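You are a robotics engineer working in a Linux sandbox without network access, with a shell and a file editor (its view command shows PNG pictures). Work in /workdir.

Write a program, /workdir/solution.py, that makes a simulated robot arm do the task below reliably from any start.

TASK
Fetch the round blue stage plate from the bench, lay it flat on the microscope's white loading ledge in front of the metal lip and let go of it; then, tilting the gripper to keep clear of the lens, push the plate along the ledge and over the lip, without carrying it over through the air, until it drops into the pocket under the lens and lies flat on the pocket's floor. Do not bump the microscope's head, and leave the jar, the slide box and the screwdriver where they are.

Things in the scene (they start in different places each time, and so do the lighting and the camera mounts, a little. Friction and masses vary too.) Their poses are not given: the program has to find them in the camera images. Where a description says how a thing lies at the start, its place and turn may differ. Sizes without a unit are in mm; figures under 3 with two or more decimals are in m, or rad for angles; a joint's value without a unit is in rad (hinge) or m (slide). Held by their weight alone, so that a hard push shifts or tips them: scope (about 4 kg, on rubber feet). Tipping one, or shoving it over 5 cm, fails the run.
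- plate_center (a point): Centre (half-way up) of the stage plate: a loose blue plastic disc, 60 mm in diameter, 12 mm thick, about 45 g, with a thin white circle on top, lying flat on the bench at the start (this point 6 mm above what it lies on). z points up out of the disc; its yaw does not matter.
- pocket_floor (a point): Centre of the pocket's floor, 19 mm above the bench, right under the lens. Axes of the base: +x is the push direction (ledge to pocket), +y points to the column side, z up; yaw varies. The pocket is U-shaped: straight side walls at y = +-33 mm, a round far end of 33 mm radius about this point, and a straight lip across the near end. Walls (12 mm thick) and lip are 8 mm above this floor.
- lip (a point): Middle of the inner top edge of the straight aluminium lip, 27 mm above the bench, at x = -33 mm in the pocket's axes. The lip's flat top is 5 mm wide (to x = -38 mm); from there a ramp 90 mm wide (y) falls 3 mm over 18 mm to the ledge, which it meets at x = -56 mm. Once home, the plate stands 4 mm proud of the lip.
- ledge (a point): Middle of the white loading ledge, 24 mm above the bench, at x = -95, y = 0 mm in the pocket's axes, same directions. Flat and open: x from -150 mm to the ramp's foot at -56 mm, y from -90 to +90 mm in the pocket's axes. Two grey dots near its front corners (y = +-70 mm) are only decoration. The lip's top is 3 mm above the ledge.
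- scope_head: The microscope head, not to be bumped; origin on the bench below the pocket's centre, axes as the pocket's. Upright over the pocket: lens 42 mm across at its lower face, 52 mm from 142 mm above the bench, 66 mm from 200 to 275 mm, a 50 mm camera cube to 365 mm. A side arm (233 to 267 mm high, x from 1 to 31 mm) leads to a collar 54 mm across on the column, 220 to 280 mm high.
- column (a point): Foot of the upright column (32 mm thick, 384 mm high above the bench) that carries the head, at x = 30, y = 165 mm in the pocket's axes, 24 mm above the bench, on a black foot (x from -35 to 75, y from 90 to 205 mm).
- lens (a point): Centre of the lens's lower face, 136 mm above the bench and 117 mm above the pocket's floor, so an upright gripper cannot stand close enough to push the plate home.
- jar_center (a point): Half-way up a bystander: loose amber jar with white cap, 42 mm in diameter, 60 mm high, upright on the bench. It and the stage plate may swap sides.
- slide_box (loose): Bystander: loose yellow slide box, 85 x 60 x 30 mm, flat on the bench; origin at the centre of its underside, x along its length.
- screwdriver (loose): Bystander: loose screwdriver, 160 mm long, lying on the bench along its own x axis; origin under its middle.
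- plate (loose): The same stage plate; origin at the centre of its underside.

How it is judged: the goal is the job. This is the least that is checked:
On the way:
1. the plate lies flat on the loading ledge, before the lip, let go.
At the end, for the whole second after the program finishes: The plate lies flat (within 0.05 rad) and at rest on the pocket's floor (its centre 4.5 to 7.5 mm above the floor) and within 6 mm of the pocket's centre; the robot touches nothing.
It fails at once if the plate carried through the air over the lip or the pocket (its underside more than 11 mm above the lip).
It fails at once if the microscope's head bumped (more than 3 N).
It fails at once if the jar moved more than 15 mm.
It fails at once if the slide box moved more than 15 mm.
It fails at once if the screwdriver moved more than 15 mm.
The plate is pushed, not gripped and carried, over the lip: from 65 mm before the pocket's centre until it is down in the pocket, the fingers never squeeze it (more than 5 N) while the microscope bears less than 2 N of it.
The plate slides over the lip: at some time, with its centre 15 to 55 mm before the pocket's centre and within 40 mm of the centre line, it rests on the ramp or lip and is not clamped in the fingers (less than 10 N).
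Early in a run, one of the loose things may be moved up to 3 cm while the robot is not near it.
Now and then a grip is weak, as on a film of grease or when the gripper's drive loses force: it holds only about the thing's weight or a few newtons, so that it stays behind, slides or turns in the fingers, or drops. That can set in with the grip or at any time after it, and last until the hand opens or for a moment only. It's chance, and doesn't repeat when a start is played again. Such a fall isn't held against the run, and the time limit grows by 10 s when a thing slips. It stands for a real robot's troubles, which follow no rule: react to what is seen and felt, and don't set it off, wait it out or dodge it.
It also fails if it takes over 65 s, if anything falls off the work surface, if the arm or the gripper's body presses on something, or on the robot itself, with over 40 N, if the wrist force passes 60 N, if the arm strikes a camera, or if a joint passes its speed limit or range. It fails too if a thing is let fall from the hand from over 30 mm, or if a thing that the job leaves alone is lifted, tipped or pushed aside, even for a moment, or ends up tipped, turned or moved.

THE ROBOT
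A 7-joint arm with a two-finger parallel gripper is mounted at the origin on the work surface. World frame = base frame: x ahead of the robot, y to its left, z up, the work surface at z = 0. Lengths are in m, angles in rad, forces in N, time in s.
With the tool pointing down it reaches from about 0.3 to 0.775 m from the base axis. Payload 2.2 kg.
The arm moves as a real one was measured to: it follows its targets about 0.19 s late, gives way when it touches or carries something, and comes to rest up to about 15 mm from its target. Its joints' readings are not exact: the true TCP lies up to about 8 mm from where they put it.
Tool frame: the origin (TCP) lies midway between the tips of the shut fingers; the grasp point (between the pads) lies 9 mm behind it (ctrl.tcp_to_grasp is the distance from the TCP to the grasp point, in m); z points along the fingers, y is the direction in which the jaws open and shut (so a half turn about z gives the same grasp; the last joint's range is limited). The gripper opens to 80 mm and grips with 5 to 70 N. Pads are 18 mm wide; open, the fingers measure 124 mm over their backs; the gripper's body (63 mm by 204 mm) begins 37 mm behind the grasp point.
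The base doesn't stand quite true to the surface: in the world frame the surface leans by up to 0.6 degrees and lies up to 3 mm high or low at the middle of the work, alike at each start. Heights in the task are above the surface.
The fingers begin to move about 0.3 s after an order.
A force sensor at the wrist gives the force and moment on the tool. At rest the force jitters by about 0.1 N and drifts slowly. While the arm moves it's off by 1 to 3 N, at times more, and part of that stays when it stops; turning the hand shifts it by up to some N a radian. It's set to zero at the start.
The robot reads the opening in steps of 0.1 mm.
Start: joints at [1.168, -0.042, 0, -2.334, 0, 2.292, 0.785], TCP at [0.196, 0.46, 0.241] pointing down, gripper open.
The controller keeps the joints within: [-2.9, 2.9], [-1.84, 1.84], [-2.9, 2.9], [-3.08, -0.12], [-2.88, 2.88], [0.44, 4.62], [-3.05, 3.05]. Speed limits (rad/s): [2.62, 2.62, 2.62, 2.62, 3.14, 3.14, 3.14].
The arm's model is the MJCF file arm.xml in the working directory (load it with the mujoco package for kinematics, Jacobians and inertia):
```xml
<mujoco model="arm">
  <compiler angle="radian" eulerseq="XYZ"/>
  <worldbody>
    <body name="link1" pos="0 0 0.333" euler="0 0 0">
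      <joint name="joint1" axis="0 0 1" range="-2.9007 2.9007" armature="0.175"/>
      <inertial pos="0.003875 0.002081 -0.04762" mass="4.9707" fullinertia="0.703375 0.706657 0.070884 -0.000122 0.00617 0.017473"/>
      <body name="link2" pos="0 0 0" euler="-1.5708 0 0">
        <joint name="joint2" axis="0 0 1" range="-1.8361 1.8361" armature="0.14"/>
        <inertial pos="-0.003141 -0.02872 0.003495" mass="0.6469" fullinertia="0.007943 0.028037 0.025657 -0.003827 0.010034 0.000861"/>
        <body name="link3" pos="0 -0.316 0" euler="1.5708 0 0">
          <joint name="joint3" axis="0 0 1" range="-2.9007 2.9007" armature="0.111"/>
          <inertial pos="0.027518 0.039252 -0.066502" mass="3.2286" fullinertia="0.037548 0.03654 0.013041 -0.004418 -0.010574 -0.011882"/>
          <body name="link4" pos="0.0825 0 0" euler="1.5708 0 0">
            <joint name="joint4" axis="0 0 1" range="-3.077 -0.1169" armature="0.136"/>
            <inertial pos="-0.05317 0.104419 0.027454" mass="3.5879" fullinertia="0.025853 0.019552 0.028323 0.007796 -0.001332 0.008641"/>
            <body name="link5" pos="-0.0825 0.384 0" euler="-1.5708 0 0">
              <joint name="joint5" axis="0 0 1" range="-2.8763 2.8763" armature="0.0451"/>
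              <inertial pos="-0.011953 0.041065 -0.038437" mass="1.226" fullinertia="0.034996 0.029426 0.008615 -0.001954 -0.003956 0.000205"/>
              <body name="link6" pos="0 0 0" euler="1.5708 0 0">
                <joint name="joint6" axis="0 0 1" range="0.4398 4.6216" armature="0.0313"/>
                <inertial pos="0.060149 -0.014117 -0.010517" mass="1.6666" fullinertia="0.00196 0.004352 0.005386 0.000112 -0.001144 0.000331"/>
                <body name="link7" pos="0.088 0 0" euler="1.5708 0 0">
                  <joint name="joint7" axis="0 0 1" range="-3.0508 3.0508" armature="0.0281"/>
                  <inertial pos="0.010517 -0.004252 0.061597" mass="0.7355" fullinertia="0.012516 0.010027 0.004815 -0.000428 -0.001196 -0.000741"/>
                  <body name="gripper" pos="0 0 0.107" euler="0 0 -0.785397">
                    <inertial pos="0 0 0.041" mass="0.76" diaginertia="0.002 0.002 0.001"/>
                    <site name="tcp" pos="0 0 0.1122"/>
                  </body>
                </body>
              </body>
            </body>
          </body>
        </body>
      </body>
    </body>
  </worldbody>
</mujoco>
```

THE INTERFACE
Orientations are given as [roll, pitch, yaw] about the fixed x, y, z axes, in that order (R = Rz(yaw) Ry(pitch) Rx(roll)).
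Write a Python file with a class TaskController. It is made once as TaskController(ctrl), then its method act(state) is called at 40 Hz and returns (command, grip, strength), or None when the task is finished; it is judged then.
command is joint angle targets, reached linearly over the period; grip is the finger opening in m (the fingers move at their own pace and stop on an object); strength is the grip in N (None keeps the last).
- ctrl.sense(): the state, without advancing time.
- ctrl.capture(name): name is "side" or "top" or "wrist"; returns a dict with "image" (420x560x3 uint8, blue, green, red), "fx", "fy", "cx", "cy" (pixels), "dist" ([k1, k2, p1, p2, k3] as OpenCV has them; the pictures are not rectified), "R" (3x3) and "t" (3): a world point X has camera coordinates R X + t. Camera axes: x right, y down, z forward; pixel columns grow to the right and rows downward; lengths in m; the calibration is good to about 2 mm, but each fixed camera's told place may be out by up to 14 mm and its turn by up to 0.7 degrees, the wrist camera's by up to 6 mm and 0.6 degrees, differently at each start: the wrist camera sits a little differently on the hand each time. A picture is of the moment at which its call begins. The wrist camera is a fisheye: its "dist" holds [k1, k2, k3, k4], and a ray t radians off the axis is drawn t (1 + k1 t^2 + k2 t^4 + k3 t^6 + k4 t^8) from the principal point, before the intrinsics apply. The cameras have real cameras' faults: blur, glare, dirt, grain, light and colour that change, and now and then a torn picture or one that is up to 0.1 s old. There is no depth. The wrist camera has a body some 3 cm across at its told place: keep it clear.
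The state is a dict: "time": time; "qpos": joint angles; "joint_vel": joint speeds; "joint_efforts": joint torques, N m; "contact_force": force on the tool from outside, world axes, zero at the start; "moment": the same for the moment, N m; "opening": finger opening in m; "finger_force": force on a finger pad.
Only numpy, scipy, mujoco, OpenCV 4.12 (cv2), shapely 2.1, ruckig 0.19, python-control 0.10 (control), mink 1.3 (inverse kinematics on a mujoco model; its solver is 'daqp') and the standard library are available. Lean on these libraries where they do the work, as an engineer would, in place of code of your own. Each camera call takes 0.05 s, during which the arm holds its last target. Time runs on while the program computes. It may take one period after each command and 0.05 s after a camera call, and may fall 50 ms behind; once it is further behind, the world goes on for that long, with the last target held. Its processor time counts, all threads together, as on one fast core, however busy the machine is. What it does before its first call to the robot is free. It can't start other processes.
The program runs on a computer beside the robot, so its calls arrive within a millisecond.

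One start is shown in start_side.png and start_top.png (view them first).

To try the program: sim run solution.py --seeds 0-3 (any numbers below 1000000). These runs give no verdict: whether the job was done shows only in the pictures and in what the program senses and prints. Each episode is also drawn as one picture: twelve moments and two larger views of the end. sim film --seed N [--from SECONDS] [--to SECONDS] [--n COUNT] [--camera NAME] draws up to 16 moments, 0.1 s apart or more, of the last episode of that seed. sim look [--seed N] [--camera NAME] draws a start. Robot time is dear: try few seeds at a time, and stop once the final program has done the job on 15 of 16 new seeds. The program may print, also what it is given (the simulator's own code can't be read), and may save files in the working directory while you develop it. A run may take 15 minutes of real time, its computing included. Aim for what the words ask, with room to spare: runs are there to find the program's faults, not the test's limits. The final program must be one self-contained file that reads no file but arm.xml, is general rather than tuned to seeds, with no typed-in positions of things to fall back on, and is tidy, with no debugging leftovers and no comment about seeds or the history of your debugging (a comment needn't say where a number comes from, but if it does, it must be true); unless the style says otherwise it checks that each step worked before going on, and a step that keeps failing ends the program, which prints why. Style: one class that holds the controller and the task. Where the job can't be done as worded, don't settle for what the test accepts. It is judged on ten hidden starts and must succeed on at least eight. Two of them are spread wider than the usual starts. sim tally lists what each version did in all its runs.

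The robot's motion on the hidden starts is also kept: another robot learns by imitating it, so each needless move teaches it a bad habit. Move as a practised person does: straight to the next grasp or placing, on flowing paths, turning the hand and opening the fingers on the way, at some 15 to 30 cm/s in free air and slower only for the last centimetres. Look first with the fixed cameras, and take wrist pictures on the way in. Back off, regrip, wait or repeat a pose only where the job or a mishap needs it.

```bash
cd /workdir; ls -la; sim --help; nproc; python -V
```

View /workdir/start_side.png

View /workdir/start_top.png

```text
total 836
drwxr-xr-x  3 agent agent   4096 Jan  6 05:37 .
drwxr-xr-x 23 root  root    4096 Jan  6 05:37 ..
-rw-r--r--  1 agent agent   2538 Jan  1  1970 arm.xml
drwxr-xr-x  2 agent agent   4096 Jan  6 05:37 pics
-rw-r--r--  1 agent agent 340136 Jan  1  1970 start_side.png
-rw-r--r--  1 agent agent 493092 Jan  1  1970 start_top.png
usage: sim [-h] {run,look,film,tally} ...

positional arguments:
  {run,look,film,tally}

options:
  -h, --help            show this help message and exit
4
Python 3.13.15
```

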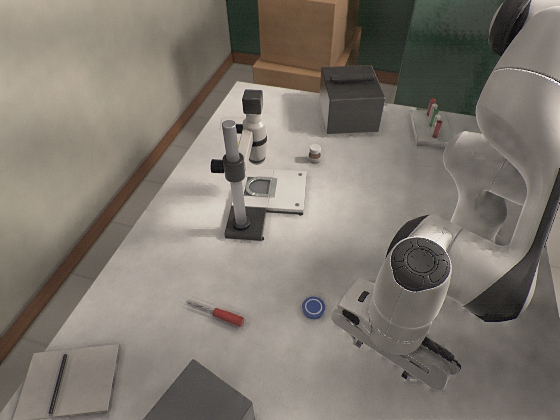

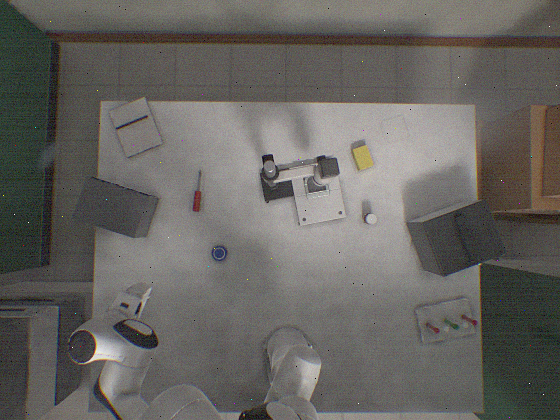

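```bash
cd /workdir; for c in run look film tally; do sim $c --help; done; ls pics; cat arm.xml | head -5; sim tally
```

```bash
cd /workdir; sim look --seed 1; sim look --seed 1 --camera wrist; ls pics
```

```text
usage: sim run [-h] [--seeds SEEDS] [--film] program

positional arguments:
  program

options:
  -h, --help     show this help message and exit
  --seeds SEEDS
  --film
usage: sim look [-h] [--seed SEED] [--camera CAMERA]

options:
  -h, --help       show this help message and exit
  --seed SEED
  --camera CAMERA
usage: sim film [-h] [--seed SEED] [--from START] [--to STOP] [--n N]
                [--camera CAMERA]

options:
  -h, --help       show this help message and exit
  --seed SEED
  --from START
  --to STOP
  --n N
  --camera CAMERA
usage: sim tally [-h] [program]

positional arguments:
  program

options:
  -h, --help  show this help message and exit
<mujoco model="arm">
  <compiler angle="radian" eulerseq="XYZ"/>
  <worldbody>
    <body name="link1" pos="0 0 0.333" euler="0 0 0">
      <joint name="joint1" axis="0 0 1" range="-2.9007 2.9007" armature="0.175"/>
no runs yet
```

```text
picture: /workdir/pics/look_1.png
picture: /workdir/pics/look_2.png
look_1.png
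look_2.png
```

View /workdir/pics/look_1.png

View /workdir/pics/look_2.png

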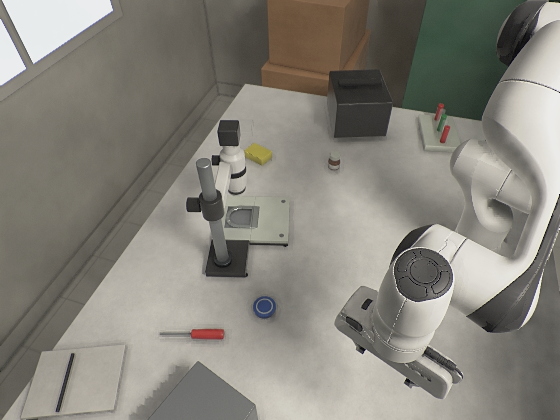

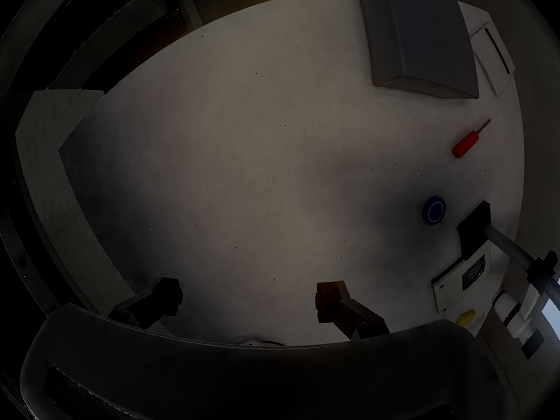

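```bash
cd /workdir; mkdir -p data; cat > cap.py <<'E'
import pickle, numpy as np, os, time
class TaskController:
    def __init__(s, ctrl):
        s.c=ctrl
        print([a for a in dir(ctrl) if not a.startswith('_')], ctrl.tcp_to_grasp)
    def act(s, st):
        d={'state':st}
        for n in ('top','side','wrist'):
            d[n]=[s.c.capture(n) for _ in range(3)]
        np.set_printoptions(precision=4,suppress=True)
        for n in ('top','side','wrist'):
            c=d[n][0]; print(n,{k:v for k,v in c.items() if k!='image'}, -np.array(c['R']).T@np.array(c['t']))
        print(st)
        pickle.dump(d,open('data/cap_%d.pkl'%int(time.time()*1000),'wb'))
        return None
E
sim run cap.py --seeds 0-1; ls data pics
```

```text
seed 0: ran (1.75 s)
  peaks (forces smoothed over 0.04 s; joint_speed as a share of its limit): {'wrist_N': 0.03, 'joint_speed': 0.0}
  printed:
    ['MotionError', 'capture', 'sense', 'tcp_to_grasp'] 0.0088
    top {'fx': 320.4075, 'fy': 320.45125, 'cx': 281.24125000000004, 'cy': 205.66750000000002, 'dist': array([-0.033 ,  0.0374,  0.0003, -0.0001, -0.013 ]), 'R': array([[-0.013 , -0.9999, -0.0021],
           [-0.9972,  0.0132, -0.0739],
           [ 0.0739,  0.0012, -0.9973]]), 't': array([0.0306, 0.5363, 1.2056])} [0.4461 0.0222 1.242 ]
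    side {'fx': 404.09250000000003, 'fy': 404.09250000000003, 'cx': 279.5, 'cy': 209.5, 'dist': array([-0.,  0.,  0.,  0.,  0.]), 'R': array([[-0.9395, -0.3425,  0.0087],
           [-0.2569,  0.6875, -0.6792],
           [ 0.2267, -0.6403, -0.7339]]), 't': array([0.5013, 0.1783, 1.1073])} [0.2658 0.7582 0.9294]
    wrist {'fx': 217.4375, 'fy': 217.44449999999998, 'cx': 276.6545, 'cy': 212.202, 'dist': array([-0.0245, -0.0006,  0.0028, -0.0015]), 'R': array([[ 0.9197, -0.3926,  0.0007],
           [-0.3647, -0.8534,  0.3724],
           [-0.1456, -0.3427, -0.9281]]), 't': array([-0.0143,  0.4175,  0.5266])} [0.2421 0.5311 0.3332]
    {'time': 0.0, 'qpos': array([ 1.1679, -0.0426, -0.0008, -2.3335, -0.    ,  2.2926,  0.7854]), 'joint_vel': array([-0.0021, -0.0009, -0.0016,  0.0002,  0.0013,  0.0037,  0.0001]), 'joint_efforts': array([  0.247 , -26.4426,   0.303 ,  20.476 ,   0.46  ,   2.1922,
             0.0268]), 'contact_force': array([0., 0., 0.]), 'moment': array([-0.003 , -0.002 , -0.0046]), 'finger_force': 0.0, 'opening': 0.08055100000000001}
seed 1: ran (1.75 s)
  peaks (forces smoothed over 0.04 s; joint_speed as a share of its limit): {'wrist_N': 0.03, 'joint_speed': 0.0}
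  printed:
    ['MotionError', 'capture', 'sense', 'tcp_to_grasp'] 0.0088
    top {'fx': 320.4075, 'fy': 320.45125, 'cx': 281.24125000000004, 'cy': 205.66750000000002, 'dist': array([-0.033 ,  0.0374,  0.0003, -0.0001, -0.013 ]), 'R': array([[-0.0198, -0.9997, -0.0112],
           [-0.9962,  0.0207, -0.0843],
           [ 0.0845,  0.0095, -0.9964]]), 't': array([0.0581, 0.5222, 1.2163])} [0.4185 0.0357 1.2565]
    side {'fx': 404.09250000000003, 'fy': 404.09250000000003, 'cx': 279.5, 'cy': 209.5, 'dist': array([-0.,  0.,  0.,  0.,  0.]), 'R': array([[-0.9517, -0.3062, -0.0208],
           [-0.2118,  0.7043, -0.6776],
           [ 0.2221, -0.6405, -0.7351]]), 't': array([0.5085, 0.153 , 1.1299])} [0.2654 0.7716 0.9449]
    wrist {'fx': 217.4375, 'fy': 217.44449999999998, 'cx': 276.6545, 'cy': 212.202, 'dist': array([-0.0245, -0.0006,  0.0028, -0.0015]), 'R': array([[ 0.9197, -0.3926,  0.0007],
           [-0.3647, -0.8534,  0.3724],
           [-0.1456, -0.3427, -0.9281]]), 't': array([-0.0143,  0.4175,  0.5266])} [0.2421 0.5312 0.3332]
    {'time': 0.0, 'qpos': array([ 1.1679, -0.0426, -0.0009, -2.3336,  0.    ,  2.2926,  0.7854]), 'joint_vel': array([-0.0018, -0.0001,  0.0023,  0.002 ,  0.0015,  0.0021,  0.0007]), 'joint_efforts': array([  0.2535, -26.3943,   0.3262,  20.5334,   0.5029,   2.2108,
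             0.0261]), 'contact_force': array([0., 0., 0.]), 'moment': array([ 0.0045, -0.0103,  0.0031]), 'finger_force': 0.0, 'opening': 0.08055100000000001}
2 run
data:
cap_1799213898529.pkl
cap_1799213898967.pkl

pics:
look_1.png
look_2.png
```

```bash
cd /workdir; sed -i '/print/d; s/for n in (.top.,.side.,.wrist.):\s*$/for n in ("top","side","wrist"):/' cap.py; cat > cap.py <<'E'
import pickle, numpy as np, os, time
class TaskController:
    def __init__(s, ctrl):
        s.c=ctrl
    def act(s, st):
        d={'state':st}
        for n in ('top','side','wrist'):
            d[n]=[s.c.capture(n) for _ in range(2)]
        f='data/cap_%d.pkl'%int(time.time()*1000); print(f)
        pickle.dump(d,open(f,'wb'))
        return None
E
sim run cap.py --seeds 2-23 | grep -E "seed|data" | paste - - ; cat > mont.py <<'E'
import pickle,glob,cv2,numpy as np
fs=sorted(glob.glob('data/cap_*.pkl'))
for cam in ('top','side'):
  for k in range(0,len(fs),12):
    ims=[pickle.load(open(f,'rb'))[cam][0]['image'] for f in fs[k:k+12]]
    while len(ims)<12: ims.append(ims[0]*0)
    cv2.imwrite(f'm_{cam}{k//12}.png',np.vstack([np.hstack(ims[i:i+4]) for i in (0,4,8)]))
E
python mont.py
```

```text
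seed 2: ran (1.6 s)	    data/cap_1799213912296.pkl
seed 3: ran (1.6 s)	    data/cap_1799213912395.pkl
seed 4: ran (1.6 s)	    data/cap_1799213912380.pkl
seed 5: ran (1.6 s)	    data/cap_1799213912448.pkl
seed 6: ran (1.6 s)	    data/cap_1799213916278.pkl
seed 7: ran (1.6 s)	    data/cap_1799213915966.pkl
seed 8: ran (1.6 s)	    data/cap_1799213916154.pkl
seed 9: ran (1.6 s)	    data/cap_1799213916364.pkl
seed 10: ran (1.6 s)	    data/cap_1799213919925.pkl
seed 11: ran (1.6 s)	    data/cap_1799213919694.pkl
seed 12: ran (1.6 s)	    data/cap_1799213919831.pkl
seed 13: ran (1.6 s)	    data/cap_1799213920359.pkl
seed 14: ran (1.6 s)	    data/cap_1799213923736.pkl
seed 15: ran (1.6 s)	    data/cap_1799213923452.pkl
seed 16: ran (1.6 s)	    data/cap_1799213923512.pkl
seed 17: ran (1.6 s)	    data/cap_1799213924500.pkl
seed 18: ran (1.6 s)	    data/cap_1799213927072.pkl
seed 19: ran (1.6 s)	    data/cap_1799213927041.pkl
seed 20: ran (1.6 s)	    data/cap_1799213927392.pkl
seed 21: ran (1.6 s)	    data/cap_1799213928059.pkl
seed 22: ran (1.6 s)	    data/cap_1799213929512.pkl
seed 23: ran (1.6 s)	    data/cap_1799213929674.pkl
```

View /workdir/m_top0.png

View /workdir/m_top1.png

View /workdir/m_side0.png

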